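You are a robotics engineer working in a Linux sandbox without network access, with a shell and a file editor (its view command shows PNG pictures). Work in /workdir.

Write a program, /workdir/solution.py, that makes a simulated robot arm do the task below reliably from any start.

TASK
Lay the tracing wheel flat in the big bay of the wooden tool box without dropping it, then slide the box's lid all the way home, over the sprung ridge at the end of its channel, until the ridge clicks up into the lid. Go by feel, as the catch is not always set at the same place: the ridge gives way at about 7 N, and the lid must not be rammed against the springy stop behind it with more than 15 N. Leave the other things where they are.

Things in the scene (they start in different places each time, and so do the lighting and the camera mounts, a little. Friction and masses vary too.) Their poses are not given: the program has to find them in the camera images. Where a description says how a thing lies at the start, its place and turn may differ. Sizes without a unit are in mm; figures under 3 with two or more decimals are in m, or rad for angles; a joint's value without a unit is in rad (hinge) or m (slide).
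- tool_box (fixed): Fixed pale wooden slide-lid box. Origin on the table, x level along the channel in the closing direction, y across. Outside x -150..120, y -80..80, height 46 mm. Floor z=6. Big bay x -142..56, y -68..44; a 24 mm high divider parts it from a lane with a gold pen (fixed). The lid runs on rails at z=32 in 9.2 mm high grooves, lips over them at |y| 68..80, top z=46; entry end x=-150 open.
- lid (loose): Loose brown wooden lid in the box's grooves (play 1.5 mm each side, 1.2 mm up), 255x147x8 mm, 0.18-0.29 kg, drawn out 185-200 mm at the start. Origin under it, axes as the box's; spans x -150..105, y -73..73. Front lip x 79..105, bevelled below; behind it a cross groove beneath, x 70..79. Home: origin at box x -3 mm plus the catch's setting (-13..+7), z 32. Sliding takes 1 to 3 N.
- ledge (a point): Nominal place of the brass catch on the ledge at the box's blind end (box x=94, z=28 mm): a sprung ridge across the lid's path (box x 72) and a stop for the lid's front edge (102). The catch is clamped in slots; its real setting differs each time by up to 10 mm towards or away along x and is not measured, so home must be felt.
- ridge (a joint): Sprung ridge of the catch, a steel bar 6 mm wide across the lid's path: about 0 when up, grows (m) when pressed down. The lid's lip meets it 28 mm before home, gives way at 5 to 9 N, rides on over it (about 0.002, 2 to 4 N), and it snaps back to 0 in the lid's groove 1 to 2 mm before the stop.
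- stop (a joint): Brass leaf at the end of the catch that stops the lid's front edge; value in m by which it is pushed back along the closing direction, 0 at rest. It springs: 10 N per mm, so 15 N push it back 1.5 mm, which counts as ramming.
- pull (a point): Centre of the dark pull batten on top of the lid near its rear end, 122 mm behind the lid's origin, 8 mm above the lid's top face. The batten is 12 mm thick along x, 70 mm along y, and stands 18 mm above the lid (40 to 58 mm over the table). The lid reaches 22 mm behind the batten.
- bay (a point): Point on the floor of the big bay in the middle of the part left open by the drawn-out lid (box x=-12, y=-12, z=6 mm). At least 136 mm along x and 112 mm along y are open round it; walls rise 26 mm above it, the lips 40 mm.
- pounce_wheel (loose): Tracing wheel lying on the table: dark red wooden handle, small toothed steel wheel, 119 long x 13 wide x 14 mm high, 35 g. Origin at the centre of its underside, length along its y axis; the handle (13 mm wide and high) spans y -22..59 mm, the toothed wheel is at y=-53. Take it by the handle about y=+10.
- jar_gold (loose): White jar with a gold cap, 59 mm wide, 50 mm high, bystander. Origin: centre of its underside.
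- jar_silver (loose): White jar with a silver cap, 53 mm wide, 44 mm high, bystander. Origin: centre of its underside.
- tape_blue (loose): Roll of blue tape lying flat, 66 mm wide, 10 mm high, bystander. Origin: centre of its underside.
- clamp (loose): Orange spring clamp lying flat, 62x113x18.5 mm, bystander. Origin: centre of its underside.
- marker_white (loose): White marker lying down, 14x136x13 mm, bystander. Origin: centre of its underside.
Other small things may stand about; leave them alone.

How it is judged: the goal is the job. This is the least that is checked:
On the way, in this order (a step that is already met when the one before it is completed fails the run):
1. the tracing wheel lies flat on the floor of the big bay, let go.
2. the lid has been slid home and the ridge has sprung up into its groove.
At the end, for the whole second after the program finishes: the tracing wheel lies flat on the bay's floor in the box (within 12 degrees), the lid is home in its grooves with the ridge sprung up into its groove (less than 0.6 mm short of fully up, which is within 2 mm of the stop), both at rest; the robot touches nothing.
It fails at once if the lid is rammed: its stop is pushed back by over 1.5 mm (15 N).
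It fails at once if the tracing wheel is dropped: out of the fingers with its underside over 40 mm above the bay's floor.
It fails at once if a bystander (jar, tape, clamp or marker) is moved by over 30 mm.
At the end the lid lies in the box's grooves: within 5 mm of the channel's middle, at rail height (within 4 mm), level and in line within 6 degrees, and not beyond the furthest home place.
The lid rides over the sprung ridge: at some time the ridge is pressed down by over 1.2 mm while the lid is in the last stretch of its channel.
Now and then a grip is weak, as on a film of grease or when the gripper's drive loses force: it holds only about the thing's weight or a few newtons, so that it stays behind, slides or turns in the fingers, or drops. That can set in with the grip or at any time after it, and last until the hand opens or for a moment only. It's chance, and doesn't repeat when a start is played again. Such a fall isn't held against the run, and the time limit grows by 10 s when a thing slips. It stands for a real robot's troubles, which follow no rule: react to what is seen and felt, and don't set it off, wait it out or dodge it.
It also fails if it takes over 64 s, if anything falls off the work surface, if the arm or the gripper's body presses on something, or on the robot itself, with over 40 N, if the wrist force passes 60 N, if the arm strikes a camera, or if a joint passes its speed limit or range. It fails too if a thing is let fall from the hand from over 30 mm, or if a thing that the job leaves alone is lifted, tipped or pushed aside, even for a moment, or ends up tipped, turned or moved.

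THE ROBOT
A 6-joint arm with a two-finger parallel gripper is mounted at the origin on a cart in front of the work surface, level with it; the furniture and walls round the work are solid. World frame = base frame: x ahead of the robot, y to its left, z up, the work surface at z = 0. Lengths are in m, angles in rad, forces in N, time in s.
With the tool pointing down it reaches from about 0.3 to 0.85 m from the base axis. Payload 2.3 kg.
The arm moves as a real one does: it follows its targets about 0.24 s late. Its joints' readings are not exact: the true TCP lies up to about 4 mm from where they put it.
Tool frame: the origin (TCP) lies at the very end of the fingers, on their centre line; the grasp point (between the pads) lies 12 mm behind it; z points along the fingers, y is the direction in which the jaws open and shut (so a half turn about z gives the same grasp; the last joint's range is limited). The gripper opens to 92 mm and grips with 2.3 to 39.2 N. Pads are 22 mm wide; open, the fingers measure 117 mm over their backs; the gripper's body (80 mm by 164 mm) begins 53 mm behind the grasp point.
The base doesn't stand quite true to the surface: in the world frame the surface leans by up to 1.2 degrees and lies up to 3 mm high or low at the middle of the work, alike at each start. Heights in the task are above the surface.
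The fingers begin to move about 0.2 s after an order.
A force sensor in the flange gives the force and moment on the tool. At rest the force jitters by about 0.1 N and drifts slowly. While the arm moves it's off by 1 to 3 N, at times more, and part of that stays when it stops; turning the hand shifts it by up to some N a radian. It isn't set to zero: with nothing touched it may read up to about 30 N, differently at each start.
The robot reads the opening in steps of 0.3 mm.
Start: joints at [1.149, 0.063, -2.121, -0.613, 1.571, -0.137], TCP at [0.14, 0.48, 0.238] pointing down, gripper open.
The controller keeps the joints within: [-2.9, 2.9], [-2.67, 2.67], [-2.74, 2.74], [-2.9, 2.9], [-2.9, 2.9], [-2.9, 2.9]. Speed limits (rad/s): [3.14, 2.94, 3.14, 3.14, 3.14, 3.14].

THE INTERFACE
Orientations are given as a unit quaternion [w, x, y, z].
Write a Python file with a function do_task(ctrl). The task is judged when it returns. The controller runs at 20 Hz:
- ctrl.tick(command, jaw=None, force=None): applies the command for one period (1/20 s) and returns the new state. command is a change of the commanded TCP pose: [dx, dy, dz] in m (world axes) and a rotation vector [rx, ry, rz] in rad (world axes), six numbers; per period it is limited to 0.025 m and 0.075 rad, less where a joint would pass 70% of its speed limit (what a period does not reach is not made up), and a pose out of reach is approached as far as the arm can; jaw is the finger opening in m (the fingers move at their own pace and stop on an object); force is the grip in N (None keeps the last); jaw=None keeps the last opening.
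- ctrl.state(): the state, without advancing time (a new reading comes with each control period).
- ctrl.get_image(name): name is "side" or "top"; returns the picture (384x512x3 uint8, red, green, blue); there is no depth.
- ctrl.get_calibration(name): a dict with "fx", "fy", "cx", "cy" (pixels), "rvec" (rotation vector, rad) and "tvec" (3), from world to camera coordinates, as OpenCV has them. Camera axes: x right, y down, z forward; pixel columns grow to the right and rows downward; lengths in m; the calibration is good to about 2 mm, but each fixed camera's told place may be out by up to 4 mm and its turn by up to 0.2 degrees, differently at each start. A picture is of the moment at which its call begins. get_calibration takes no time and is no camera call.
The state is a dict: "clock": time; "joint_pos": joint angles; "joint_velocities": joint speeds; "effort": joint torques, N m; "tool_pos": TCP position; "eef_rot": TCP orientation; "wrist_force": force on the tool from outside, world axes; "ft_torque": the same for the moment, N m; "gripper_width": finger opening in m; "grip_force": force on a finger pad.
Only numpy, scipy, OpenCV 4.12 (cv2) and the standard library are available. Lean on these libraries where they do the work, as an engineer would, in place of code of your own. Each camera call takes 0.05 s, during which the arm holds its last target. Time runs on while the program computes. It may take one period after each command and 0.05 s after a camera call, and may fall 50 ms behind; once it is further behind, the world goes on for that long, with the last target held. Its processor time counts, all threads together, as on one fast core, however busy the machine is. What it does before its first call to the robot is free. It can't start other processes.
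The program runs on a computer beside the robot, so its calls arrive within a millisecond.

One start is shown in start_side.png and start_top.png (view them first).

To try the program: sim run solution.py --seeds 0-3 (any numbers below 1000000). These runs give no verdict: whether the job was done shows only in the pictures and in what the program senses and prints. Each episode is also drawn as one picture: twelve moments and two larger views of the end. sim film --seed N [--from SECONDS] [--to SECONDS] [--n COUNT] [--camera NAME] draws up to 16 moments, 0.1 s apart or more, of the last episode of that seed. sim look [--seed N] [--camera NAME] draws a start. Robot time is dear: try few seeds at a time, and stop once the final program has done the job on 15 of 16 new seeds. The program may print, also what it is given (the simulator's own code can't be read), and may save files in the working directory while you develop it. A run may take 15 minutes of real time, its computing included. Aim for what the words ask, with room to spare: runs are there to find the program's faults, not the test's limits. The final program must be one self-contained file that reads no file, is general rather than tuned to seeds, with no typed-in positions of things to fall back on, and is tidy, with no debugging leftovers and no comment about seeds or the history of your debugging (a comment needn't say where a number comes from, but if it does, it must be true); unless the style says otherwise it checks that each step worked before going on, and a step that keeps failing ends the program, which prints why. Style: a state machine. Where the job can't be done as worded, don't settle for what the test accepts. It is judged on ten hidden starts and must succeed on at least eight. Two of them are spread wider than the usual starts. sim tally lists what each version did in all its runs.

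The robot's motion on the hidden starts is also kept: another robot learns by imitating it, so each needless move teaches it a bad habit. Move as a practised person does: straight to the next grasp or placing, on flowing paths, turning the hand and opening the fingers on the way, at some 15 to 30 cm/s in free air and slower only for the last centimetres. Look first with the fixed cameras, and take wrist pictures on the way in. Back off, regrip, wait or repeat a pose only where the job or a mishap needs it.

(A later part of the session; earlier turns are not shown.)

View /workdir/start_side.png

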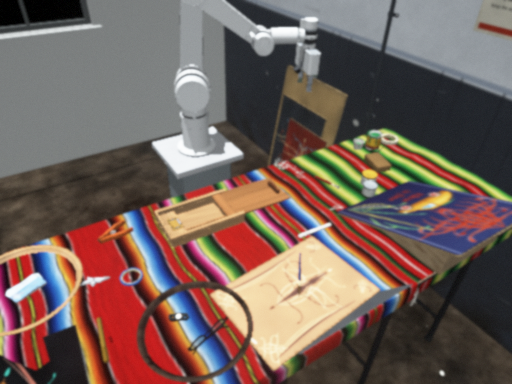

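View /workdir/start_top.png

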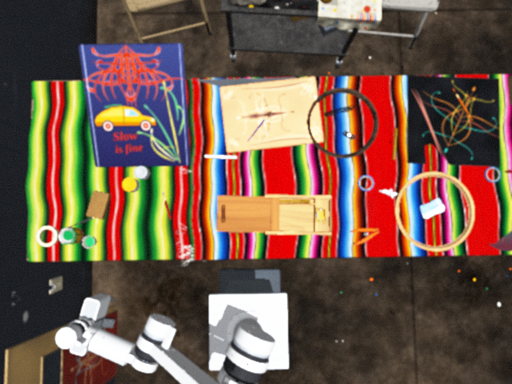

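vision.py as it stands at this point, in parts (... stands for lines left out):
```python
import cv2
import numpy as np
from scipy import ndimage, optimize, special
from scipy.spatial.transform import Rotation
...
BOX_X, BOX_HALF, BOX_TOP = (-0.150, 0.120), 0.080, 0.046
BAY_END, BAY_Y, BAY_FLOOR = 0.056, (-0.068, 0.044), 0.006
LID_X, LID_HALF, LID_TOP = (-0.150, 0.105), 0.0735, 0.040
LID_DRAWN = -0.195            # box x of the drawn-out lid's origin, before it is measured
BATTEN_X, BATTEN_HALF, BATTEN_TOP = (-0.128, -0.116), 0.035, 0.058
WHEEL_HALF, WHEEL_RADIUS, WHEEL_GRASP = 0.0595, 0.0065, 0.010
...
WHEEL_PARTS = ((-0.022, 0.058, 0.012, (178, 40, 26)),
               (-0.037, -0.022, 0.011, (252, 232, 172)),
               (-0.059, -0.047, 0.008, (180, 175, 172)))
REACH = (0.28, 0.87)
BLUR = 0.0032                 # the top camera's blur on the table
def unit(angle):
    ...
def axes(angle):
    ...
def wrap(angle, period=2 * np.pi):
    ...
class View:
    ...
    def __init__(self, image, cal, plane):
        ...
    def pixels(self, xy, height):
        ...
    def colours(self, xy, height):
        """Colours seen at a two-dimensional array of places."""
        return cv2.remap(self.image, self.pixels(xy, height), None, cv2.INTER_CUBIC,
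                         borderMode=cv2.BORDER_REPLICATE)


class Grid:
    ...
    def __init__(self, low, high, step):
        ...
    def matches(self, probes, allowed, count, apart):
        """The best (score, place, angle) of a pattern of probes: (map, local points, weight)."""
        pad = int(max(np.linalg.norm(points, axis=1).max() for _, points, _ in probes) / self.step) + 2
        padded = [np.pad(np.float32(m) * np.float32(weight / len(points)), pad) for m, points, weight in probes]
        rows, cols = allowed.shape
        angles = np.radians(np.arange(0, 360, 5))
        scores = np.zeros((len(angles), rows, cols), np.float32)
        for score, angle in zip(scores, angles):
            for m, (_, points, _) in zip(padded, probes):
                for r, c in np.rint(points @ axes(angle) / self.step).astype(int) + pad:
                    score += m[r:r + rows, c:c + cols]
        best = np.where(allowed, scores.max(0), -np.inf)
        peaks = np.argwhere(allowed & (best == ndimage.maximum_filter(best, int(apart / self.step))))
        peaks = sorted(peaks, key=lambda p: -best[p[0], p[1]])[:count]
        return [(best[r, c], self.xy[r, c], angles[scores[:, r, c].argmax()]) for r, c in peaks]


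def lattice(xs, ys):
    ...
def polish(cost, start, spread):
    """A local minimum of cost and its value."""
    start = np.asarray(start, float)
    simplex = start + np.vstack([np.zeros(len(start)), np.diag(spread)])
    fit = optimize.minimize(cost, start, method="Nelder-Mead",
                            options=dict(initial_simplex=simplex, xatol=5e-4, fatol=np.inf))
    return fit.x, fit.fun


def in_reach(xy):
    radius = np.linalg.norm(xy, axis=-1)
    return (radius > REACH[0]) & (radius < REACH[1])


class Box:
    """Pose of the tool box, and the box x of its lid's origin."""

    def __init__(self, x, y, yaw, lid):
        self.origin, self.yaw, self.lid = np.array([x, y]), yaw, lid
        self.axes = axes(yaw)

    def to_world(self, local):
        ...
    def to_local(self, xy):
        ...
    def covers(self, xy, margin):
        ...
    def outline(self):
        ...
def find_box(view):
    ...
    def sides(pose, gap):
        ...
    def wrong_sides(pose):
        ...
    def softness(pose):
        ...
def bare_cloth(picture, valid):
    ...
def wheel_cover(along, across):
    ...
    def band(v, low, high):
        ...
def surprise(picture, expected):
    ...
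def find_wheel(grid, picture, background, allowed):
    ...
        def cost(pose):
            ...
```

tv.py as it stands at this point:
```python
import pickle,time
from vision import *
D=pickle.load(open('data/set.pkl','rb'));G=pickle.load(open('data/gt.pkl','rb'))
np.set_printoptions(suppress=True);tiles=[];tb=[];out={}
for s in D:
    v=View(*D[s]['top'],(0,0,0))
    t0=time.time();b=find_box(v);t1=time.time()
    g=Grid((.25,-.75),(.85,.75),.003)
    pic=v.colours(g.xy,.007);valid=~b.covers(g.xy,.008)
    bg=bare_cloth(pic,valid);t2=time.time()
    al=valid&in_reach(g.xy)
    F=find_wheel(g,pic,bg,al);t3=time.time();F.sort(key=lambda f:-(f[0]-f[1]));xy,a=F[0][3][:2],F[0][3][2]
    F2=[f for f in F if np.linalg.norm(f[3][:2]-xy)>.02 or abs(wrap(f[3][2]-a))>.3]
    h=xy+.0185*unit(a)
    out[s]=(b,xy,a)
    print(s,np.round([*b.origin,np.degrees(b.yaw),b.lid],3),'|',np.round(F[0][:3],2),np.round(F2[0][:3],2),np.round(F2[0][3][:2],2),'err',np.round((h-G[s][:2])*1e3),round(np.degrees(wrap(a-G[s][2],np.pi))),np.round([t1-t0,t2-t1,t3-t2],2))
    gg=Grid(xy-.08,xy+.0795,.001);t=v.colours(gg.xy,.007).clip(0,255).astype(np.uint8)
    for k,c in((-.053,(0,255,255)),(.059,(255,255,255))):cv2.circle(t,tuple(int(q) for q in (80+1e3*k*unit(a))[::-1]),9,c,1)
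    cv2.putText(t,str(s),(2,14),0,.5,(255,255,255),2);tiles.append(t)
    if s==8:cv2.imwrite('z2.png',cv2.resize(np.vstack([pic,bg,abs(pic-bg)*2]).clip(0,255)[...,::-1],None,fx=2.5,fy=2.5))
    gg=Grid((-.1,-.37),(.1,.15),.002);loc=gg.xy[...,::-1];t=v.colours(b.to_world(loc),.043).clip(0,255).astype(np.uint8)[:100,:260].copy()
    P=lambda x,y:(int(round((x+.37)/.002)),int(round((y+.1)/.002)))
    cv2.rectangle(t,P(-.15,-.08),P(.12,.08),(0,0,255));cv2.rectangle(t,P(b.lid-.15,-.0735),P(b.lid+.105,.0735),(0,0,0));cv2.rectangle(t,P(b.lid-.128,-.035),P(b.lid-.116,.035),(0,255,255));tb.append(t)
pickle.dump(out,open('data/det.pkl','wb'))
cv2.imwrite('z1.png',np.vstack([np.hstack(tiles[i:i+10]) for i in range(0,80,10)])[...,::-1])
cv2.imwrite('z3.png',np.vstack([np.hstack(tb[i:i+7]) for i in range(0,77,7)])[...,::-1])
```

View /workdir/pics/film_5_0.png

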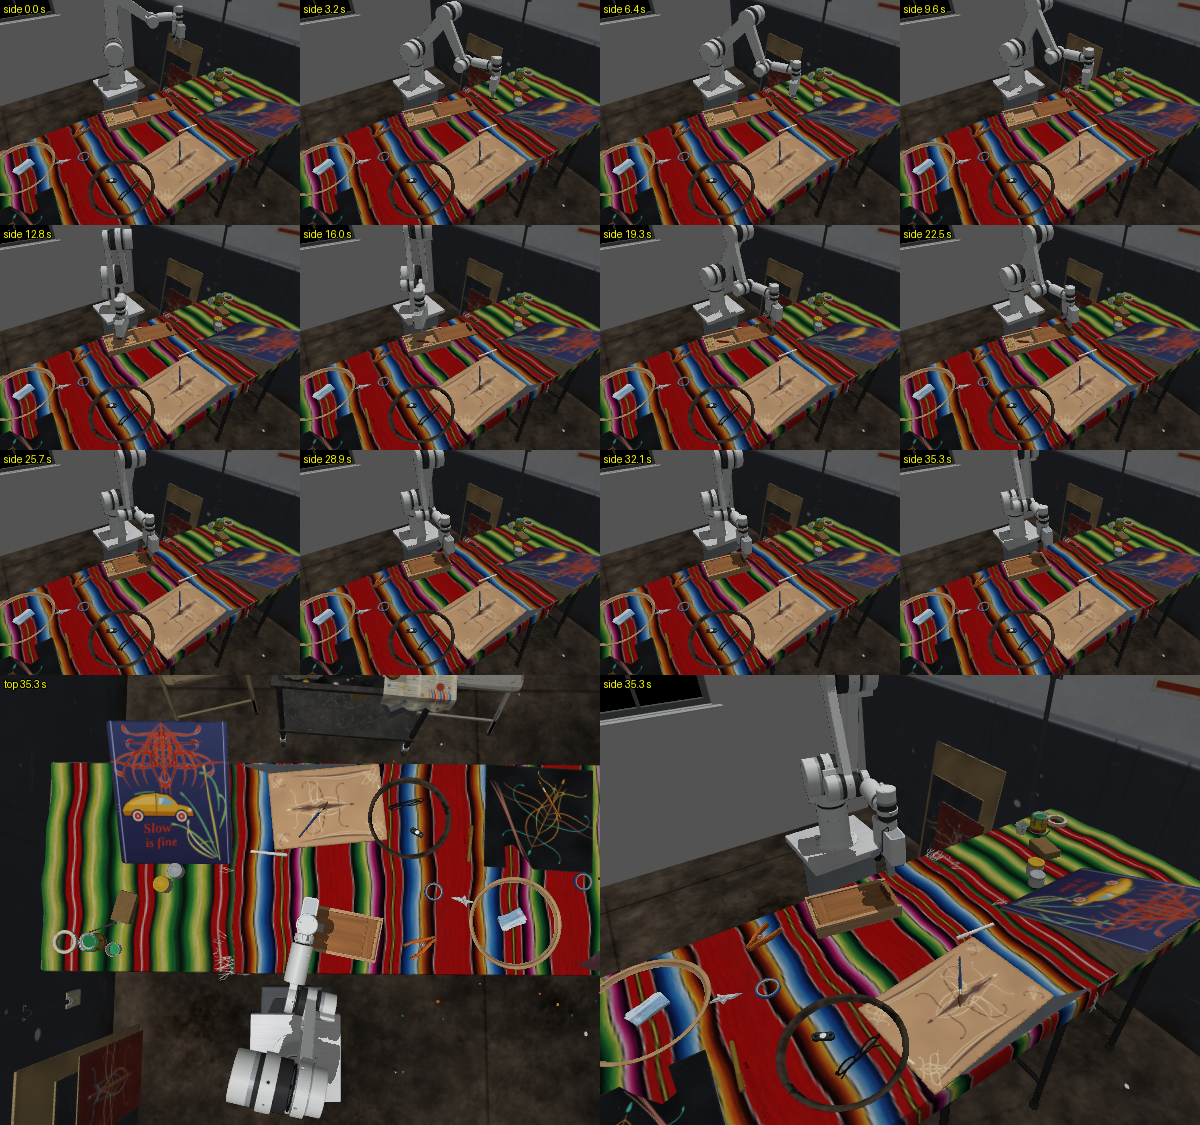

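```bash
cd /workdir; cat > solution.py <<'E'
"""Lay the tracing wheel in the tool box's big bay, then slide the lid home by feel.

The top camera gives the poses of the box, its lid and the wheel. Heights are found by a light
touch, and the lid's home by the feel of the ridge and the stop. Units: m, rad, N, s.
"""
import itertools
from collections import deque, namedtuple

import cv2
import numpy as np
from scipy import ndimage, optimize, special
from scipy.spatial.transform import Rotation

cv2.setNumThreads(1)

# The box, in its own frame; the lid and its batten, from the lid's origin.
BOX_X, BOX_HALF, BOX_TOP = (-0.150, 0.120), 0.080, 0.046
BAY_X, BAY_Y, BAY_FLOOR, RAIL_TOP = (-0.142, 0.056), (-0.068, 0.044), 0.006, 0.032
LID_X, LID_HALF, LID_TOP = (-0.150, 0.105), 0.0735, 0.040
BATTEN_X, BATTEN_HALF, BATTEN_TOP = (-0.128, -0.116), 0.035, 0.058
LID_DRAWN = -0.195              # box x of the lid's origin, halfway through its range at the start
LID_HOME = (-0.013, 0.007)      # range of box x of the lid's origin at home
RIDGE_TO_HOME = 0.028

# The wheel: (from y, to y, width, colour) of its handle, ferrule and toothed disc.
WHEEL_PARTS = ((-0.022, 0.058, 0.012, (178, 40, 26)),
               (-0.037, -0.022, 0.011, (252, 232, 172)),
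               (-0.059, -0.047, 0.008, (180, 175, 172)))
WHEEL_HALF, WHEEL_RADIUS, WHEEL_GRASP = 0.0595, 0.0065, 0.010
HANDLE_WIDTHS = (0.009, 0.018)  # finger openings that mean the handle is held
BAY_DIAGONAL = np.radians(30)   # the wheel's angle to the channel that leaves most room round it

# The robot and its cell.
DT = 0.05
SURFACE = np.array([0.0, -0.008, 0.0])  # z = SURFACE . (x, y, 1), from touches of the surface
REACH = (0.28, 0.87)
PAD_HALF, FINGER_THICK = 0.011, 0.0125
WRIST_RANGE = 2.65
BLUR = 0.0032                   # the top camera's blur on the surface
SIGHT_ERROR = 0.012             # allowance for the camera's and the arm's errors together

# Motion.
TRAVEL_HEIGHT = 0.090           # fingertips; clears the batten and the jars
FREE_SPEED, ACCELERATION, TURN_RATE = 0.28, 0.7, 1.3
TOUCH_SPEED, SLIDE_SPEED, RIDGE_SPEED, STOP_SPEED = 0.008, 0.15, 0.025, 0.005
TOUCH_ZONE = 0.005              # the slow approach begins this far above an expected touch
TIP_GAP = 0.0015                # fingertips above the support while gripping
PUSH_HEIGHTS = (0.045, 0.0475)  # lid drawn out (it droops) and lid home
GRIP_FORCE = 30.0
JAM_FORCE = 11.0                # more than the ridge takes, less than rams the stop
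MAX_TRIES = 4


def unit(angle):
    return np.array([np.cos(angle), np.sin(angle)])


def axes(angle):
    return np.array([unit(angle), unit(angle + np.pi / 2)])


def wrap(angle, period=2 * np.pi):
    return (angle + period / 2) % period - period / 2


def lattice(xs, ys):
    return np.array(list(itertools.product(xs, ys)))


def between(value, low, high):
    return (value > low) & (value < high)


def in_reach(xy):
    return between(np.linalg.norm(xy, axis=-1), *REACH)


def surface_z(xy):
    return SURFACE[:2] @ xy + SURFACE[2]


# ------------------------------------------------------------------------------------- vision

class View:
    """A picture with its calibration, read by place and height above the surface."""

    def __init__(self, image, cal):
        self.image = np.asarray(image, np.float32)
        lens = np.array([[cal["fx"], 0, cal["cx"]], [0, cal["fy"], cal["cy"]], [0, 0, 1]])
        pose = np.c_[Rotation.from_rotvec(cal["rvec"]).as_matrix(), cal["tvec"]]
        lean = np.eye(4)
        lean[2, [0, 1, 3]] = SURFACE
        self.matrix = lens @ pose @ lean

    def colours(self, xy, height):
        """Colours seen at a two-dimensional array of places."""
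        m = self.matrix
        p = xy @ m[:, :2].T + np.multiply.outer(height, m[:, 2]) + m[:, 3]
        return cv2.remap(self.image, np.float32(p[..., :2] / p[..., 2:]), None, cv2.INTER_CUBIC,
                         borderMode=cv2.BORDER_REPLICATE).clip(0, 255)


class Grid:
    """Places on the surface: rows run along x, columns along y."""

    def __init__(self, low, high, step):
        self.step = step
        self.xy = np.stack(np.mgrid[low[0]:high[0]:step, low[1]:high[1]:step], -1)

    def matches(self, probes, allowed, count):
        """The best (score, place, angle) of a pattern of probes: (map, local points, weight)."""
        pad = int(max(np.linalg.norm(points, axis=1).max() for _, points, _ in probes) / self.step) + 2
        maps = [np.pad(np.float32(m * (weight / len(points))), pad) for m, points, weight in probes]
        rows, cols = allowed.shape
        angles = np.radians(np.arange(0, 360, 5))
        scores = np.zeros((len(angles), rows, cols), np.float32)
        for score, angle in zip(scores, angles):
            turn = axes(angle) / self.step
            for m, (_, points, _) in zip(maps, probes):
                for r, c in (np.rint(points @ turn).astype(int) + pad).tolist():
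                    score += m[r:r + rows, c:c + cols]
        best = np.where(allowed, scores.max(0), -np.inf)
        peaks = np.argwhere(allowed & (best == ndimage.maximum_filter(best, 9)))
        peaks = peaks[np.argsort(-best[tuple(peaks.T)])[:count]]
        return [(best[r, c], self.xy[r, c], angles[scores[:, r, c].argmax()]) for r, c in peaks]


def polish(cost, start, spread):
    """A local minimum of cost, and the cost there."""
    simplex = np.asarray(start) + np.vstack([np.zeros(len(start)), np.diag(spread)])
    fit = optimize.minimize(cost, simplex[0], method="Nelder-Mead",
                            options=dict(initial_simplex=simplex, xatol=5e-4, fatol=np.inf))
    return fit.x, fit.fun


class Box:
    """Pose of the tool box, and the box x of its lid's origin."""

    def __init__(self, x, y, yaw, lid):
        self.origin, self.yaw, self.axes, self.lid = np.array([x, y]), yaw, axes(yaw), lid

    def to_world(self, local):
        return np.asarray(local) @ self.axes + self.origin

    def to_local(self, xy):
        return (xy - self.origin) @ self.axes.T

    def bay_middle(self):
        """Middle of the part of the bay that the lid leaves open."""
        return self.to_world([(self.lid + LID_X[1] + BAY_X[1]) / 2, np.mean(BAY_Y)])

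    def in_bay(self, xy, slack=0.0):
        x, y = np.moveaxis(self.to_local(xy), -1, 0)
        return (between(x, BAY_X[0] - slack, BAY_X[1] + slack)
                & between(y, BAY_Y[0] - slack, BAY_Y[1] + slack))

    def height(self, xy):
        """Height of the box and its lid as met from above; 0 beside them."""
        x, y = np.moveaxis(self.to_local(xy), -1, 0)
        box = between(x, *BOX_X) & (abs(y) < BOX_HALF)
        return np.select([between(x - self.lid, *BATTEN_X) & (abs(y) < BATTEN_HALF),
                          box & ((abs(y) > -BAY_Y[0]) | (x > LID_X[1] + LID_HOME[1])),
                          between(x - self.lid, *LID_X) & (abs(y) < LID_HALF),
                          self.in_bay(xy), box],
                         [BATTEN_TOP, BOX_TOP, LID_TOP, BAY_FLOOR, RAIL_TOP])

    def outline(self):
        """Points, outward normals and heights of three top edges of the box and four of the lid."""
        rear, front = self.lid + LID_X[0], self.lid + LID_X[1]
        edges = [((BOX_X[1], -0.07), (BOX_X[1], 0.07), (1, 0), BOX_TOP)]
        edges += [((BOX_X[0] + 0.01, s * BOX_HALF), (BOX_X[1] - 0.01, s * BOX_HALF), (0, s), BOX_TOP)
                  for s in (-1, 1)]
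        edges += [((rear + 0.01, s * LID_HALF), (BOX_X[0] - 0.01, s * LID_HALF), (0, s), LID_TOP)
                  for s in (-1, 1)]
        edges += [((rear, -0.06), (rear, 0.06), (-1, 0), LID_TOP),
                  ((front, -0.06), (front, 0.04), (1, 0), LID_TOP)]
        start, end, normal, height = (np.array(column) for column in zip(*edges))
        return self.to_world(np.linspace(start, end, 32)), normal @ self.axes, height


def find_box(view):
    """Match a pale box with a brown lid to the picture, then fit its edges. None if not seen."""
    grid = Grid((0.1, -0.9), (1.0, 0.9), 0.008)
    hue, saturation, value = cv2.split(cv2.cvtColor(view.colours(grid.xy, LID_TOP), cv2.COLOR_RGB2HSV))
    wood = between(hue, 18, 62) & between(saturation, 0.15, 0.78) & (value > 120)
    rear, front = LID_DRAWN + LID_X[0], LID_DRAWN + LID_X[1]
    lid = lattice(np.linspace(rear + 0.008, front - 0.008, 7), np.linspace(-0.065, 0.065, 4))
    tray = lattice(np.linspace(front + 0.008, BOX_X[1] - 0.008, 7), np.linspace(-0.072, 0.072, 4))
    around = np.vstack([lattice(np.linspace(rear, BOX_X[1], 10), (-0.092, 0.092)),
                        lattice((rear - 0.015, BOX_X[1] + 0.012), np.linspace(-0.06, 0.06, 6))])
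    probes = [(wood & (hue < 38), lid, 0.5), (wood & (hue >= 38), tray, 0.5), (wood, around, -0.7)]
    (score, xy, yaw), = grid.matches(probes, in_reach(grid.xy), 1)
    if score < 0.35:
        return None
    rough = Box(*xy, yaw, LID_DRAWN)
    pale, brown = (np.median(view.colours(rough.to_world(part)[None], LID_TOP)[0], 0) for part in (tray, lid))
    own_colour = np.array([pale] * 3 + [brown] * 4)

    def beside_edges(pose, gaps):
        points, normal, height = Box(*pose).outline()
        return np.array([view.colours(points + gap * normal, height) for gap in gaps])

    def colour_mismatch(pose):
        foreign = np.tanh(np.linalg.norm(beside_edges(pose, (-0.004, 0.005, 0.011)) - own_colour, axis=-1) / 90)
        return (0.5 * foreign[0] - foreign[1:].min(0)).mean()

    def softness(pose):
        inner, outer = beside_edges(pose, (-0.002, 0.002))
        return -np.linalg.norm(inner - outer, axis=-1).mean()

    pose, _ = polish(colour_mismatch, (*xy, yaw, LID_DRAWN), (0.006, 0.006, 0.03, 0.006))
    for slide in ((*unit(pose[2]), 0, -1), (0, 0, 0, 1)):  # the box alone, then the lid alone
        pose = min(pose + np.outer(np.linspace(-0.02, 0.02, 21), slide), key=colour_mismatch)
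    pose, _ = polish(softness, pose, (0.001, 0.001, 0.005, 0.001))
    return Box(*pose)


def bare_cloth(picture, cloth):
    """The striped cloth without the small things on it: a median taken along the wavy stripes."""
    d_row, d_col = (cv2.Sobel(picture, -1, *order) for order in ((0, 1), (1, 0)))
    rr, rc, cc = ((a * b).sum(-1) for a, b in ((d_row, d_row), (d_row, d_col), (d_col, d_col)))
    weight = (cloth & (rr < 0.2 * cc)) / np.sqrt(cc + 1e3)
    rc, cc = (cv2.GaussianBlur(np.float32(m * weight), None, sigmaX=12, sigmaY=3) for m in (rc, cc))
    slope = -rc / (cc + 1e-3)
    samples = [np.where(cloth[..., None], picture, np.float32(np.nan))]
    for step in (-4, 4):
        row, col = np.indices(cloth.shape, np.float32)
        for _ in range(9):
            col = col + step * cv2.remap(slope, col, row + step / 2, cv2.INTER_LINEAR)
            row = row + step
            samples.append(cv2.remap(samples[0], col, row, cv2.INTER_LINEAR, borderValue=(np.nan,) * 3))
    ranked = np.sort(np.stack(samples, -1))
    median = np.take_along_axis(ranked, np.isfinite(ranked).sum(-1, keepdims=True) // 2, -1)[..., 0]
    return np.where(cloth[..., None], median, picture)


def surprise(picture, expected):
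    """Robust cost, per pixel, of a difference in colour."""
    return np.log1p(((picture - expected) ** 2).sum(-1) / 20.0 ** 2)


def relit(background, picture):
    """The background with the picture's broad light and shade."""
    gain = (picture.sum(-1) + 30) / (background.sum(-1) + 30)
    return background * (cv2.medianBlur(np.uint8(gain.clip(0.4, 2) * 120), 11)[..., None] / np.float32(120))


def paint_wheel(pose, places, behind):
    """Colours of the places with a wheel at pose lying on the colours behind."""
    def band(v, low, high):
        return special.ndtr((v - low) / BLUR) - special.ndtr((v - high) / BLUR)

    along, across = ((places - pose[:2]) @ axes(pose[2]).T).T
    return behind + sum((band(along, low, high) * band(across, -width / 2, width / 2))[:, None] * (colour - behind)
                        for low, high, width, colour in WHEEL_PARTS)


class Wheel(namedtuple("Wheel", "xy yaw")):
    """The wheel's origin, and the direction from its toothed disc to the end of its handle."""

    def at(self, along, across=0.0):
        return self.xy + np.multiply.outer(along, unit(self.yaw)) + np.multiply.outer(across, unit(self.yaw + np.pi / 2))

    def near(self, xy, margin):
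        along, across = np.moveaxis(abs((xy - self.xy) @ axes(self.yaw).T), -1, 0)
        return (along < WHEEL_HALF + margin) & (across < WHEEL_RADIUS + margin)


def find_wheel(grid, picture, background, allowed, candidates):
    """The wheel that best explains how the picture differs from the background. None if not seen."""
    change = surprise(picture, background)
    unexplained = np.minimum(change, surprise(picture, cv2.medianBlur(np.uint8(picture), 15)) + 0.7)
    probes = [(change * allowed, lattice(np.linspace(-0.05, 0.05, 5), (-0.014, 0.014)), -0.4)]
    for (low, high, _, colour), count, weight in zip(WHEEL_PARTS, (12, 1, 1), (0.7, 0.22, 0.08)):
        misfit = np.minimum(*(surprise(picture, background + share * (np.float32(colour) - background))
                              for share in (0.65, 0.9)))
        points = lattice(np.linspace(low, high, count + 2)[1:-1], (0,))
        probes.append(((unexplained - misfit) * allowed, points, weight))

    def fitted(xy, yaw):
        near = Wheel(xy, yaw).near(grid.xy, 0.014) & allowed
        places, seen, behind = grid.xy[near], picture[near], background[near]
        pose, left = polish(lambda p: surprise(seen, paint_wheel(p, places, behind)).sum(),
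                            (*xy, yaw), (0.003, 0.003, 0.06))
        explained = (change[near].sum() - left) * grid.step ** 2 / 1e-3
        return explained - 1.5 * left / len(seen), Wheel(pose[:2], pose[2])

    score, wheel = max((fitted(xy, yaw) for _, xy, yaw in grid.matches(probes, allowed, candidates)),
                       key=lambda fit: fit[0])
    return wheel if score > 0 else None


class Scene:
    """What the first picture shows: the box, the wheel, and the background without the wheel."""

    def __init__(self, view, box):
        self.box, self.first_view = box, view
        self.grid = Grid((0.25, -0.75), (0.85, 0.75), 0.003)
        heights = box.height(self.grid.xy)
        self.sight_heights = heights + WHEEL_RADIUS
        picture = view.colours(self.grid.xy, self.sight_heights)
        cloth = ~ndimage.binary_dilation(heights > 0, iterations=2)
        bare = bare_cloth(picture, cloth)
        self.first_wheel = find_wheel(self.grid, picture, bare, cloth & in_reach(self.grid.xy), 10)
        if self.first_wheel is not None:
            self.background = np.where(self.first_wheel.near(self.grid.xy, 0.008)[..., None], bare, picture)
            self.things = ndimage.binary_opening(surprise(self.background, bare) > 1.8, np.ones((5, 5)))

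    def find_wheel_again(self, view):
        picture = view.colours(self.grid.xy, self.sight_heights)
        return find_wheel(self.grid, picture, relit(self.background, picture), in_reach(self.grid.xy), 10)

    def wheel_in_bay(self, view):
        """A quick look at the bay alone."""
        middle, height = self.box.bay_middle(), BAY_FLOOR + WHEEL_RADIUS
        grid = Grid(middle - 0.1, middle + 0.1, 0.003)
        picture, empty = (v.colours(grid.xy, height) for v in (view, self.first_view))
        wheel = find_wheel(grid, picture, relit(empty, picture), self.box.in_bay(grid.xy, 0.03), 1)
        return wheel is not None and self.lies_in_bay(wheel)

    def lies_in_bay(self, wheel):
        """Both ends are within the bay's walls, and the middle is not on the lid."""
        return (self.box.in_bay(wheel.at(np.array([-WHEEL_HALF, WHEEL_HALF])), 0.001).all()
                and self.box.height(wheel.at(np.array([-0.04, 0.04]))).max() <= BAY_FLOOR)

    def height(self, xy):
        """Height of whatever stands at the places; unknown things count as high as the box."""
        cells = (xy - self.grid.xy[0, 0]) / self.grid.step
        things = ndimage.map_coordinates(self.things, cells.T, order=0)
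        return np.maximum(self.box.height(xy), things * BOX_TOP)


# ----------------------------------------------------------------------------------- planning

Grasp = namedtuple("Grasp", "xy along opening support")


def plan_grasp(scene, wheel):
    """The place on the handle, and the finger opening, that leave the fingers most room."""
    def option(along, opening):
        xy = wheel.at(along)
        support = scene.box.height(wheel.at(np.linspace(-0.005, 0.02, 6))).max()
        cost = 30 * abs(along - WHEEL_GRASP) + 30 * (0.046 - opening)
        for margin in (0.002, 0.006, 0.010, 0.014):
            reach = np.array([PAD_HALF, opening / 2 + FINGER_THICK]) + margin
            top = scene.height(wheel.at(along + FOOTPRINT[:, 0] * reach[0], FOOTPRINT[:, 1] * reach[1])).max()
            cost += top > support + 0.004
        return cost, Grasp(xy, along, opening, (support, max(support, top)))

    return min((option(along, opening) for along in WHEEL_GRASP + np.array([0, -0.01, 0.01, -0.02, 0.02, 0.03])
                for opening in (0.046, 0.038, 0.030)), key=lambda o: o[0])[1]


FOOTPRINT = lattice(np.linspace(-1, 1, 9), np.linspace(-1, 1, 17))


def nearest_yaw(direction, yaw, xy):
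    """The hand's yaw along direction, either way round, that is nearest to yaw and suits the wrist."""
    options = direction + np.pi * np.arange(-4, 5)
    options = options[abs(np.arctan2(xy[1], xy[0]) - options) < WRIST_RANGE]
    return options[abs(options - yaw).argmin()]


def plan_yaws(box, wheel, yaw):
    """The hand's yaws for grasping and for laying down that need the least turning."""
    def turning(plan):
        grasp, lay = plan
        return abs(grasp - yaw) + 2 * abs(lay - grasp) + abs(nearest_yaw(box.yaw, lay, box.origin) - lay)

    grasps = {nearest_yaw(wheel.yaw, yaw + side, wheel.xy) for side in (-np.pi / 2, np.pi / 2)}
    return min(((grasp, nearest_yaw(box.yaw + slant, grasp, box.bay_middle()))
                for grasp in grasps for slant in (-BAY_DIAGONAL, BAY_DIAGONAL)), key=turning)


def rounded(corners, radius=0.05):
    """Closely spaced points on a polyline with rounded corners, and the distance to each."""
    points, u = [corners[0]], np.linspace(0, 1, 25)[:, None]
    for before, corner, after in zip(corners, corners[1:], corners[2:]):
        a, b = (corner + (p - corner) * min(0.5, radius / max(np.linalg.norm(p - corner), 1e-9))
                for p in (before, after))
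        points.extend((1 - u) ** 2 * a + 2 * u * (1 - u) * corner + u ** 2 * b)
    points = np.array(points + [corners[-1]])
    length = np.r_[0, np.cumsum(np.linalg.norm(np.diff(points, axis=0), axis=1))]
    distance = np.linspace(0, length[-1], int(length[-1] / 0.0005) + 3)
    return np.stack([np.interp(distance, length, column) for column in points.T], 1), distance


def trajectory(corners, yaws, speeds):
    """Points (x, y, z, yaw), one per period. speeds are those at the start, at most and at the end."""
    points, distance = rounded(np.array(corners, float))
    length, step = distance[-1], max(distance[1], 1e-9)
    level = np.r_[0, np.cumsum(np.linalg.norm(np.diff(points[:, :2], axis=0), axis=1))] + 0.02 * distance
    share = level / max(level[-1], 1e-9)  # the hand turns while it moves level
    yaw = yaws[0] + (yaws[1] - yaws[0]) * (share + share ** 2 * (3 - 2 * share)) / 2
    bend = np.linalg.norm(np.gradient(np.gradient(points, step, axis=0), step, axis=0), axis=1)
    limit = np.minimum.reduce([np.sqrt(1.2 / (ndimage.uniform_filter1d(bend, 21) + 1e-3)),
                               TURN_RATE / (abs(np.gradient(yaw, step)) + 1e-6),
                               speeds[2] + 6 * (length - distance)]).clip(0, speeds[1])
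    limit[0] = speeds[0]
    gain = 2 * ACCELERATION * distance
    speed = np.sqrt(np.minimum(gain + np.minimum.accumulate(limit ** 2 - gain),
                               np.minimum.accumulate((limit ** 2 + gain)[::-1])[::-1] - gain).clip(1e-8))
    time = np.r_[0, np.cumsum(2 * step / (speed[1:] + speed[:-1]))]
    ticks = np.linspace(0, time[-1], int(time[-1] / DT) + 2)[1:]
    return np.stack([np.interp(ticks, time, column) for column in (*points.T, yaw)], 1)


# ---------------------------------------------------------------------------------------- arm

class Arm:
    """The arm with its hand pointing down. Its moves are generators that yield after each period."""

    def __init__(self, ctrl):
        self.ctrl = ctrl
        self.state = ctrl.state()
        self.target = np.array(self.state["tool_pos"])
        self.rotation = Rotation.from_quat(self.state["eef_rot"], scalar_first=True)
        x_axis = self.rotation.apply([1, 0, 0])
        self.yaw = np.arctan2(x_axis[1], x_axis[0])
        self.jaw = None
        self.forces = deque([np.array(self.state["wrist_force"])], maxlen=10)

    @property
    def position(self):
        return np.array(self.state["tool_pos"])

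    @property
    def width(self):
        return self.state["gripper_width"]

    @property
    def pad_force(self):
        return self.state["grip_force"]

    def recent_force(self):
        return np.median(self.forces, 0)

    def bump(self):
        """Sudden rise of the upward force on the hand."""
        return self.forces[-1][2] - self.recent_force()[2]

    def step(self, target, yaw):
        rotation = Rotation.from_euler("xz", [np.pi, yaw])
        command = np.r_[target - self.target, (rotation * self.rotation.inv()).as_rotvec()]
        self.state = self.ctrl.tick(command, jaw=self.jaw, force=GRIP_FORCE)
        self.target, self.rotation, self.yaw = np.array(target), rotation, yaw
        self.forces.append(np.array(self.state["wrist_force"]))

    def glide(self, corners, yaw=None, start=0.0, top=FREE_SPEED, end=0.02):
        yaws = (self.yaw, self.yaw if yaw is None else yaw)
        for point in trajectory([self.target, *corners], yaws, (start, top, end)):
            self.step(point[:3], point[3])
            yield

    def creep(self, goal, speed):
        start, distance = self.target, np.linalg.norm(goal - self.target)
        for target in np.linspace(start, goal, int(distance / (speed * DT)) + 2)[1:]:
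            self.step(target, self.yaw)
            yield

    def hold(self, seconds):
        for _ in range(round(seconds / DT)):
            self.step(self.target, self.yaw)
            yield

    def ease_off(self, offset):
        """Take back the lead that the target has over the arm, and move by offset."""
        lead, away = self.target - self.position, offset / np.linalg.norm(offset)
        self.step(self.target + away * min(max(-lead @ away, 0) + offset @ away, 0.024), self.yaw)

    def look(self):
        return View(self.ctrl.get_image("top"), self.ctrl.get_calibration("top"))


def until(move, condition=lambda: False):
    """Carry out a move. True if the condition cut it short."""
    return any(condition() for _ in move)


# ------------------------------------------------------------------------------ state machine

class GiveUp(Exception):
    pass


class Job:
    """Each state is a method that does one step, checks it and returns the next state."""

    def __init__(self, ctrl):
        self.arm = Arm(ctrl)
        self.scene = self.wheel = self.grasp = self.lay_yaw = None
        self.z_error = 0.0      # felt height of the surface less the expected one
        self.ridge = None       # the lid's place when it met the ridge
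        self.mishaps = {}

    def run(self):
        state = self.survey
        try:
            while state is not None:
                state = state()
        except GiveUp as reason:
            print(f"Giving up: {reason}.")

    def mishap(self, step, what):
        self.mishaps[step] = self.mishaps.get(step, 0) + 1
        if self.mishaps[step] >= MAX_TRIES:
            raise GiveUp(f"{step} failed {MAX_TRIES} times; the last time {what}")
        print(f"{self.arm.state['clock']:.1f} s, {step}: {what}.")

    def point(self, xy, height):
        return np.array([*xy, surface_z(xy) + self.z_error + height])

    def arch(self, xy, height):
        """Corners of a path that rises to travel height, crosses, and comes straight down."""
        here = self.point(self.arm.target[:2], TRAVEL_HEIGHT)
        rise = [here] if self.arm.target[2] < here[2] - 0.005 else []
        return rise + [self.point(xy, TRAVEL_HEIGHT), self.point(xy, height)]

    def holding(self):
        return between(self.arm.width, *HANDLE_WIDTHS)

    def set_down(self, xy, height, yaw):
        """Carry the wheel to xy and lower it until it is felt to land. False if it is lost on the way."""
        arm = self.arm
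        expected = height + TIP_GAP
        touched = (until(arm.glide(self.arch(xy, expected + TOUCH_ZONE), yaw, end=TOUCH_SPEED),
                         lambda: not self.holding() or arm.bump() > 7)
                   or until(arm.creep(self.point(xy, expected - 2 * TOUCH_ZONE), TOUCH_SPEED),
                            lambda: not self.holding() or arm.bump() > 3))
        if touched and self.holding():
            arm.ease_off(np.array([0, 0, 0.0003]))
        return self.holding()

    def let_go(self):
        """Open the fingers clear of the handle."""
        arm = self.arm
        arm.jaw = 0.034
        if not until(arm.hold(1.5), lambda: arm.width > 0.019):
            raise GiveUp("the fingers do not open")

    # The states.

    def survey(self):
        view = self.arm.look()
        box = find_box(view)
        if box is None:
            self.mishap("looking", "the tool box was not seen")
            return self.survey
        self.scene = Scene(view, box)
        self.wheel = self.scene.first_wheel
        if self.wheel is None:
            self.mishap("looking", "the tracing wheel was not seen")
            return self.survey
        return self.reach

    def reach(self):
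        """Bring the open fingers down round the handle until their tips touch what it lies on."""
        arm = self.arm
        self.grasp = grasp = plan_grasp(self.scene, self.wheel)
        yaw, self.lay_yaw = plan_yaws(self.scene.box, self.wheel, arm.yaw)
        support, highest = grasp.support
        arm.jaw = grasp.opening
        touched = (until(arm.glide(self.arch(grasp.xy, highest + TOUCH_ZONE), yaw, end=TOUCH_SPEED),
                         lambda: arm.pad_force > 0.5 or arm.bump() > 7)
                   or until(arm.creep(self.point(grasp.xy, support - 2.5 * TOUCH_ZONE), TOUCH_SPEED),
                            lambda: arm.pad_force > 0.5 or arm.bump() > 3))
        above = arm.position[2] - self.point(grasp.xy, support)[2]
        if touched:
            arm.ease_off(np.array([0, 0, TIP_GAP]))
        if above > 0.03 or (not touched and support == 0):
            self.mishap("reaching", "the fingers did not find the surface under the wheel")
            return self.look_again
        if support == 0 and abs(above) < 1.5 * TOUCH_ZONE:
            self.z_error += above
        return self.grip

    def grip(self):
        arm = self.arm
        arm.jaw = 0.0
        firm = until(arm.hold(1.0), lambda: self.holding() and arm.pad_force > 0.6 * GRIP_FORCE)
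        if firm:
            return self.lay_in_bay
        if self.holding():
            self.mishap("gripping", "the grip was weak")
            self.let_go()
            return self.grip
        self.mishap("gripping", "the handle was not between the fingers")
        arm.jaw = self.grasp.opening
        until(arm.hold(0.4))
        return self.look_again

    def lay_in_bay(self):
        arm = self.arm
        wheel_yaw = self.wheel.yaw + self.lay_yaw - arm.yaw
        xy = self.scene.box.bay_middle() + self.grasp.along * unit(wheel_yaw)
        grasp_yaw = arm.yaw
        if not self.set_down(xy, BAY_FLOOR, self.lay_yaw):
            self.mishap("carrying", "the wheel slipped from the fingers")
            return self.look_again
        if np.linalg.norm(arm.position - self.point(xy, BAY_FLOOR)) > 0.014:
            self.mishap("laying down", "the wheel met something above the bay's floor")
            self.lay_yaw = grasp_yaw
            return self.put_back
        self.let_go()
        return self.go_to_lid

    def put_back(self):
        """Lay the wheel on the free spot where it first lay, to take it afresh."""
        first = self.scene.first_wheel
        xy = first.at(WHEEL_GRASP)
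        if self.set_down(xy, 0.0, nearest_yaw(first.yaw, self.arm.yaw, xy)):
            if self.arm.position[2] - self.point(xy, 0.0)[2] > 0.03:
                raise GiveUp("the wheel cannot be laid down without dropping it")
            self.let_go()
        return self.look_again

    def look_again(self):
        """Draw the hand back out of the camera's way and find the wheel wherever it lies."""
        arm = self.arm
        xy = arm.target[:2]
        aside = xy * 0.33 / np.linalg.norm(xy)
        until(arm.glide([self.point(xy, max(TRAVEL_HEIGHT, arm.target[2]) + 0.02), self.point(aside, 0.22)]))
        arm.jaw = 0.046
        until(arm.hold(0.25))
        wheel = self.scene.find_wheel_again(arm.look())
        if wheel is None:
            self.mishap("looking", "the tracing wheel was not seen")
            return self.look_again
        self.wheel = wheel
        return self.go_to_lid if self.scene.lies_in_bay(wheel) else self.reach

    def push_point(self, lid):
        """Where the shut fingers touch the back of the batten when the lid's origin is at box x = lid."""
        height = np.interp(lid, (LID_DRAWN, 0.0), PUSH_HEIGHTS)
        return self.point(self.scene.box.to_world([lid + BATTEN_X[0] - PAD_HALF, 0.0]), height)

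    def pushed_to(self):
        """The inverse of push_point, for where the arm is."""
        return self.scene.box.to_local(self.arm.position[:2])[0] - BATTEN_X[0] + PAD_HALF

    def go_to_lid(self):
        """Put the shut fingers behind the batten, and see that the wheel lies in the bay."""
        arm, box = self.arm, self.scene.box
        xy = self.push_point(box.lid - SIGHT_ERROR - 0.004)[:2]
        for _ in arm.glide(self.arch(xy, PUSH_HEIGHTS[0]), nearest_yaw(box.yaw, arm.yaw, box.origin), end=0.04):
            if arm.position[2] > self.point(arm.position[:2], BOX_TOP)[2]:
                arm.jaw = 0.0
            if arm.bump() > 7:
                arm.ease_off(np.array([0, 0, 0.01]))
                self.mishap("reaching the lid", "the fingers met something")
                return self.look_again
        if not self.scene.wheel_in_bay(arm.look()):
            self.mishap("laying down", "the wheel was not seen lying in the bay")
            return self.look_again
        return self.slide_lid

    def slide_lid(self):
        """Push the lid in briskly, slowly over the ridge, and very slowly up to the stop."""
        arm, forward = self.arm, np.r_[unit(self.scene.box.yaw), 0.0]
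        zero, loads = arm.recent_force(), deque(maxlen=8)

        def load():
            """The push on the lid. The two pads share it; the noisier wrist sensor backs them up."""
            loads.append(max(2 * arm.pad_force, (zero - arm.forces[-1]) @ forward - 2.5))
            return loads[-1]

        def finish():
            arm.ease_off(-0.004 * forward)

        earliest = LID_HOME[0] - RIDGE_TO_HOME - SIGHT_ERROR
        latest = LID_HOME[1] - RIDGE_TO_HOME + SIGHT_ERROR
        problem = None
        if self.ridge is None:
            if self.pushed_to() < earliest and until(
                    arm.glide([self.push_point(earliest)], top=SLIDE_SPEED, end=RIDGE_SPEED), lambda: load() > JAM_FORCE):
                problem = "it jammed in its channel"
            else:
                sliding = np.median(loads) if loads else 1.0
                if until(arm.creep(self.push_point(latest + 0.008), RIDGE_SPEED), lambda: load() > sliding + 2.2):
                    self.ridge = self.pushed_to()
                else:
                    problem = "the ridge was not felt"
        if problem is None:
            home = self.ridge + RIDGE_TO_HOME
            if until(arm.creep(self.push_point(home - 0.008), RIDGE_SPEED), lambda: load() > JAM_FORCE):
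                problem = "it stuck on the ridge"
            elif not until(arm.creep(self.push_point(home + 0.008), STOP_SPEED),
                           lambda: self.pushed_to() > home - 0.008 and load() > np.median(loads) + 2.5):
                problem = "the stop was not felt"
        print("DBG", self.ridge, self.pushed_to(), problem)
        finish()
        if problem:
            self.mishap("sliding the lid", problem)
            return self.slide_lid
        return self.withdraw

    def withdraw(self):
        arm = self.arm
        until(arm.hold(0.1))
        back = -0.01 * unit(self.scene.box.yaw)
        until(arm.glide([self.point(arm.target[:2] + back, TRAVEL_HEIGHT)]))
        until(arm.hold(0.2))
        print("The wheel lies in the bay and the lid is home.")
        return None


def do_task(ctrl):
    Job(ctrl).run()
E
cat > tv.py <<'E'
import pickle,time,sys
import solution as S
from solution import *
S.SURFACE[:]=0
D=pickle.load(open('data/set.pkl','rb'));old=pickle.load(open('data/det.pkl','rb'))
np.set_printoptions(suppress=True);tb=[]
for s in D:
    v=View(*D[s]['top'])
    t0=time.time();b=find_box(v);sc=Scene(v,b);w=sc.first_wheel;g=plan_grasp(sc,w);y=plan_yaws(b,w,1.286);t1=time.time()
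    print(s,round(b.lid,3),np.round((w.xy-old[s][1])*1e3),round(np.degrees(wrap(w.yaw-old[s][2]))),g[1:] if g[1:]!=(.01,.046,(0,0)) else '',np.degrees(y).round(),round(t1-t0,2),sc.wheel_in_bay(v),sc.find_wheel_again(v) is not None)
    gg=Grid((-.1,-.37),(.1,.15),.002);loc=gg.xy[...,::-1];t=v.colours(b.to_world(loc),.043).clip(0,255).astype(np.uint8)[:100,:260].copy()
    P=lambda x,y:(int(round((x+.37)/.002)),int(round((y+.1)/.002)))
    cv2.rectangle(t,P(-.15,-.08),P(.12,.08),(0,0,255));cv2.rectangle(t,P(b.lid-.15,-.0735),P(b.lid+.105,.0735),(0,0,0));cv2.rectangle(t,P(b.lid-.128,-.035),P(b.lid-.116,.035),(0,255,255));tb.append(t)
cv2.imwrite('z3.png',np.vstack([np.hstack(tb[i:i+7]) for i in range(0,77,7)])[...,::-1])
E
python3 tv.py
```

View /workdir/z3.png

```text
0 -0.186 [0. 0.] 0  [35. 49.] 0.54 False True
1 -0.191 [-0.  0.] 0  [64. 62.] 0.42 False True
2 -0.198 [-0.  0.] 0  [ -5. -57.] 0.45 False True
3 -0.203 [0. 0.] 0  [47. 62.] 0.43 False True
4 -0.194 [-0.  0.] 0  [77. 50.] 0.44 False True
5 -0.188 [0. 0.] 0  [109. 115.] 0.43 False True
6 -0.193 [0. 0.] 0  [34. 59.] 0.48 False True
7 -0.2 [-0.  0.] 0  [-46. -49.] 0.44 False True
8 -0.189 [0. 0.] 0  [35. 67.] 0.42 False True
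9 -0.199 [0. 0.] 0  [105. 125.] 0.43 False True
10 -0.197 [0. 0.] 0  [ 98. 112.] 0.47 False True
11 -0.201 [0. 0.] 0 (np.float64(0.02), 0.038, (np.float64(0.0), np.float64(0.0))) [ 94. 109.] 0.45 False True
12 -0.193 [0. 0.] 0  [ 86. 113.] 0.48 False True
13 -0.201 [0. 0.] 0  [58. 55.] 0.46 False True
14 -0.199 [-0.  0.] 0 (np.float64(0.01), 0.046, (np.float64(0.0), np.float64(0.046))) [49. 70.] 0.45 False True
15 -0.193 [0. 0.] 0  [107. 110.] 0.46 False True
16 -0.19 [-0.  0.] 0  [14. 55.] 0.5 False True
17 -0.199 [-0.  0.] 0  [50. 55.] 0.45 False True
18 -0.201 [0. 0.] 0  [45. 63.] 0.45 False True
19 -0.202 [0. 0.] 0  [-54. -51.] 0.45 False True
20 -0.196 [0. 0.] 0  [103. 111.] 0.44 False True
21 -0.193 [-0.  0.] 0  [129. 111.] 0.43 False True
22 -0.191 [-0.  0.] 0  [  1. -52.] 0.41 False True
23 -0.204 [-0.  0.] 0 (np.float64(0.04), 0.046, (np.float64(0.0), np.float64(0.046))) [  5. -55.] 0.47 False True
24 -0.196 [0. 0.] 0  [14. 60.] 0.44 False True
25 -0.199 [-0.  0.] 0  [128. 117.] 0.41 False True
26 -0.196 [0. 0.] 0  [  5. -52.] 0.45 False True
27 -0.195 [0. 0.] 0  [146. 110.] 0.46 False True
28 -0.202 [0. 0.] 0  [141. 109.] 0.46 False True
29 -0.201 [-0.  0.] 0  [28. 55.] 0.41 False True
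30 -0.183 [0. 0.] 0  [90. 62.] 0.44 False True
31 -0.193 [-0.  0.] 0  [22. 61.] 0.46 False True
32 -0.194 [-0.  0.] 0  [46. 56.] 0.4 False True
33 -0.194 [-0.  0.] 0  [120. 114.] 0.4 False True
34 -0.202 [-0.  0.] 0  [20. 70.] 0.49 False True
35 -0.198 [0. 0.] 0  [55. 57.] 0.43 False True
36 -0.188 [-0.  0.] 0  [137. 126.] 0.43 False True
37 -0.195 [-0.  0.] 0  [-10. -55.] 0.43 False True
38 -0.193 [0. 0.] 0  [103. 111.] 0.44 False True
39 -0.197 [-0.  0.] 0  [-12. -71.] 0.49 False True
40 -0.184 [0. 0.] 0  [157. 114.] 0.49 False True
41 -0.196 [0. 0.] 0  [ -2. -57.] 0.47 False True
42 -0.192 [0. 0.] 0  [49. 63.] 0.46 False True
43 -0.198 [0. 0.] 0  [21. 61.] 0.41 False True
44 -0.202 [0. 0.] 0  [87. 71.] 0.4 False True
45 -0.192 [0. 0.] 0  [26. 67.] 0.45 False True
46 -0.19 [-0.  0.] 0  [108. 123.] 0.47 False True
47 -0.192 [0. 0.] 0  [ 92. 113.] 0.51 False True
48 -0.195 [0. 0.] 0  [ -2. -56.] 0.45 False True
49 -0.187 [ 0. -0.] 0  [107.  63.] 0.51 False True
50 -0.197 [0. 0.] 0  [116. 129.] 0.48 False True
51 -0.191 [-0.  0.] 0  [ -8. -66.] 0.44 False True
52 -0.194 [0. 0.] 0  [112. 109.] 0.42 False True
53 -0.199 [0. 0.] 0  [-50. -50.] 0.45 False True
54 -0.201 [0. 0.] 0  [51. 62.] 0.45 False True
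55 -0.195 [0. 0.] 0  [152. 114.] 0.52 False True
56 -0.198 [-0.  0.] 0  [158. 125.] 0.47 False True
57 -0.2 [0. 0.] 0  [74. 60.] 0.45 False True
58 -0.191 [-0.  0.] 0  [34. 53.] 0.44 False True
59 -0.195 [-0.  0.] 0 (np.float64(0.01), 0.03, (np.float64(0.0), np.float64(0.046))) [-11.  49.] 0.41 False True
60 -0.197 [0. 0.] 0  [59. 51.] 0.43 False True
61 -0.189 [-0.  0.] 0  [32. 51.] 0.4 False True
62 -0.196 [0. 0.] 0  [116. 126.] 0.4 False True
63 -0.197 [0. 0.] 0  [163. 118.] 0.45 False True
64 -0.188 [0. 0.] 0  [37. 56.] 0.48 False True
65 -0.191 [-0. -0.] 0 (np.float64(-0.01), 0.046, (np.float64(0.0), np.float64(0.0))) [100. 117.] 0.47 False True
66 -0.199 [-0.  0.] 0  [ 5. 55.] 0.45 False True
67 -0.197 [0. 0.] 0  [139. 118.] 0.47 False True
68 -0.19 [0. 0.] 0  [127. 123.] 0.42 False True
69 -0.196 [0. 0.] 0  [125. 116.] 0.4 False True
70 -0.202 [0. 0.] 0  [127. 111.] 0.43 False True
71 -0.2 [0. 0.] 0  [109. 123.] 0.47 False True
72 -0.189 [0. 0.] 0  [158. 112.] 0.45 False True
73 -0.2 [0. 0.] 0  [44. 71.] 0.47 False True
74 -0.2 [0. 0.] 0  [160. 113.] 0.42 False True
75 -0.2 [0. 0.] 0  [121.  71.] 0.46 False True
76 -0.203 [0. 0.] 0  [12. 65.] 0.44 False True
77 -0.199 [-0.  0.] 0  [143. 112.] 0.44 False True
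78 -0.199 [0. 0.] 0  [119. 128.] 0.46 False True
79 -0.205 [-0.  0.] 0  [76. 49.] 0.47 False True
```

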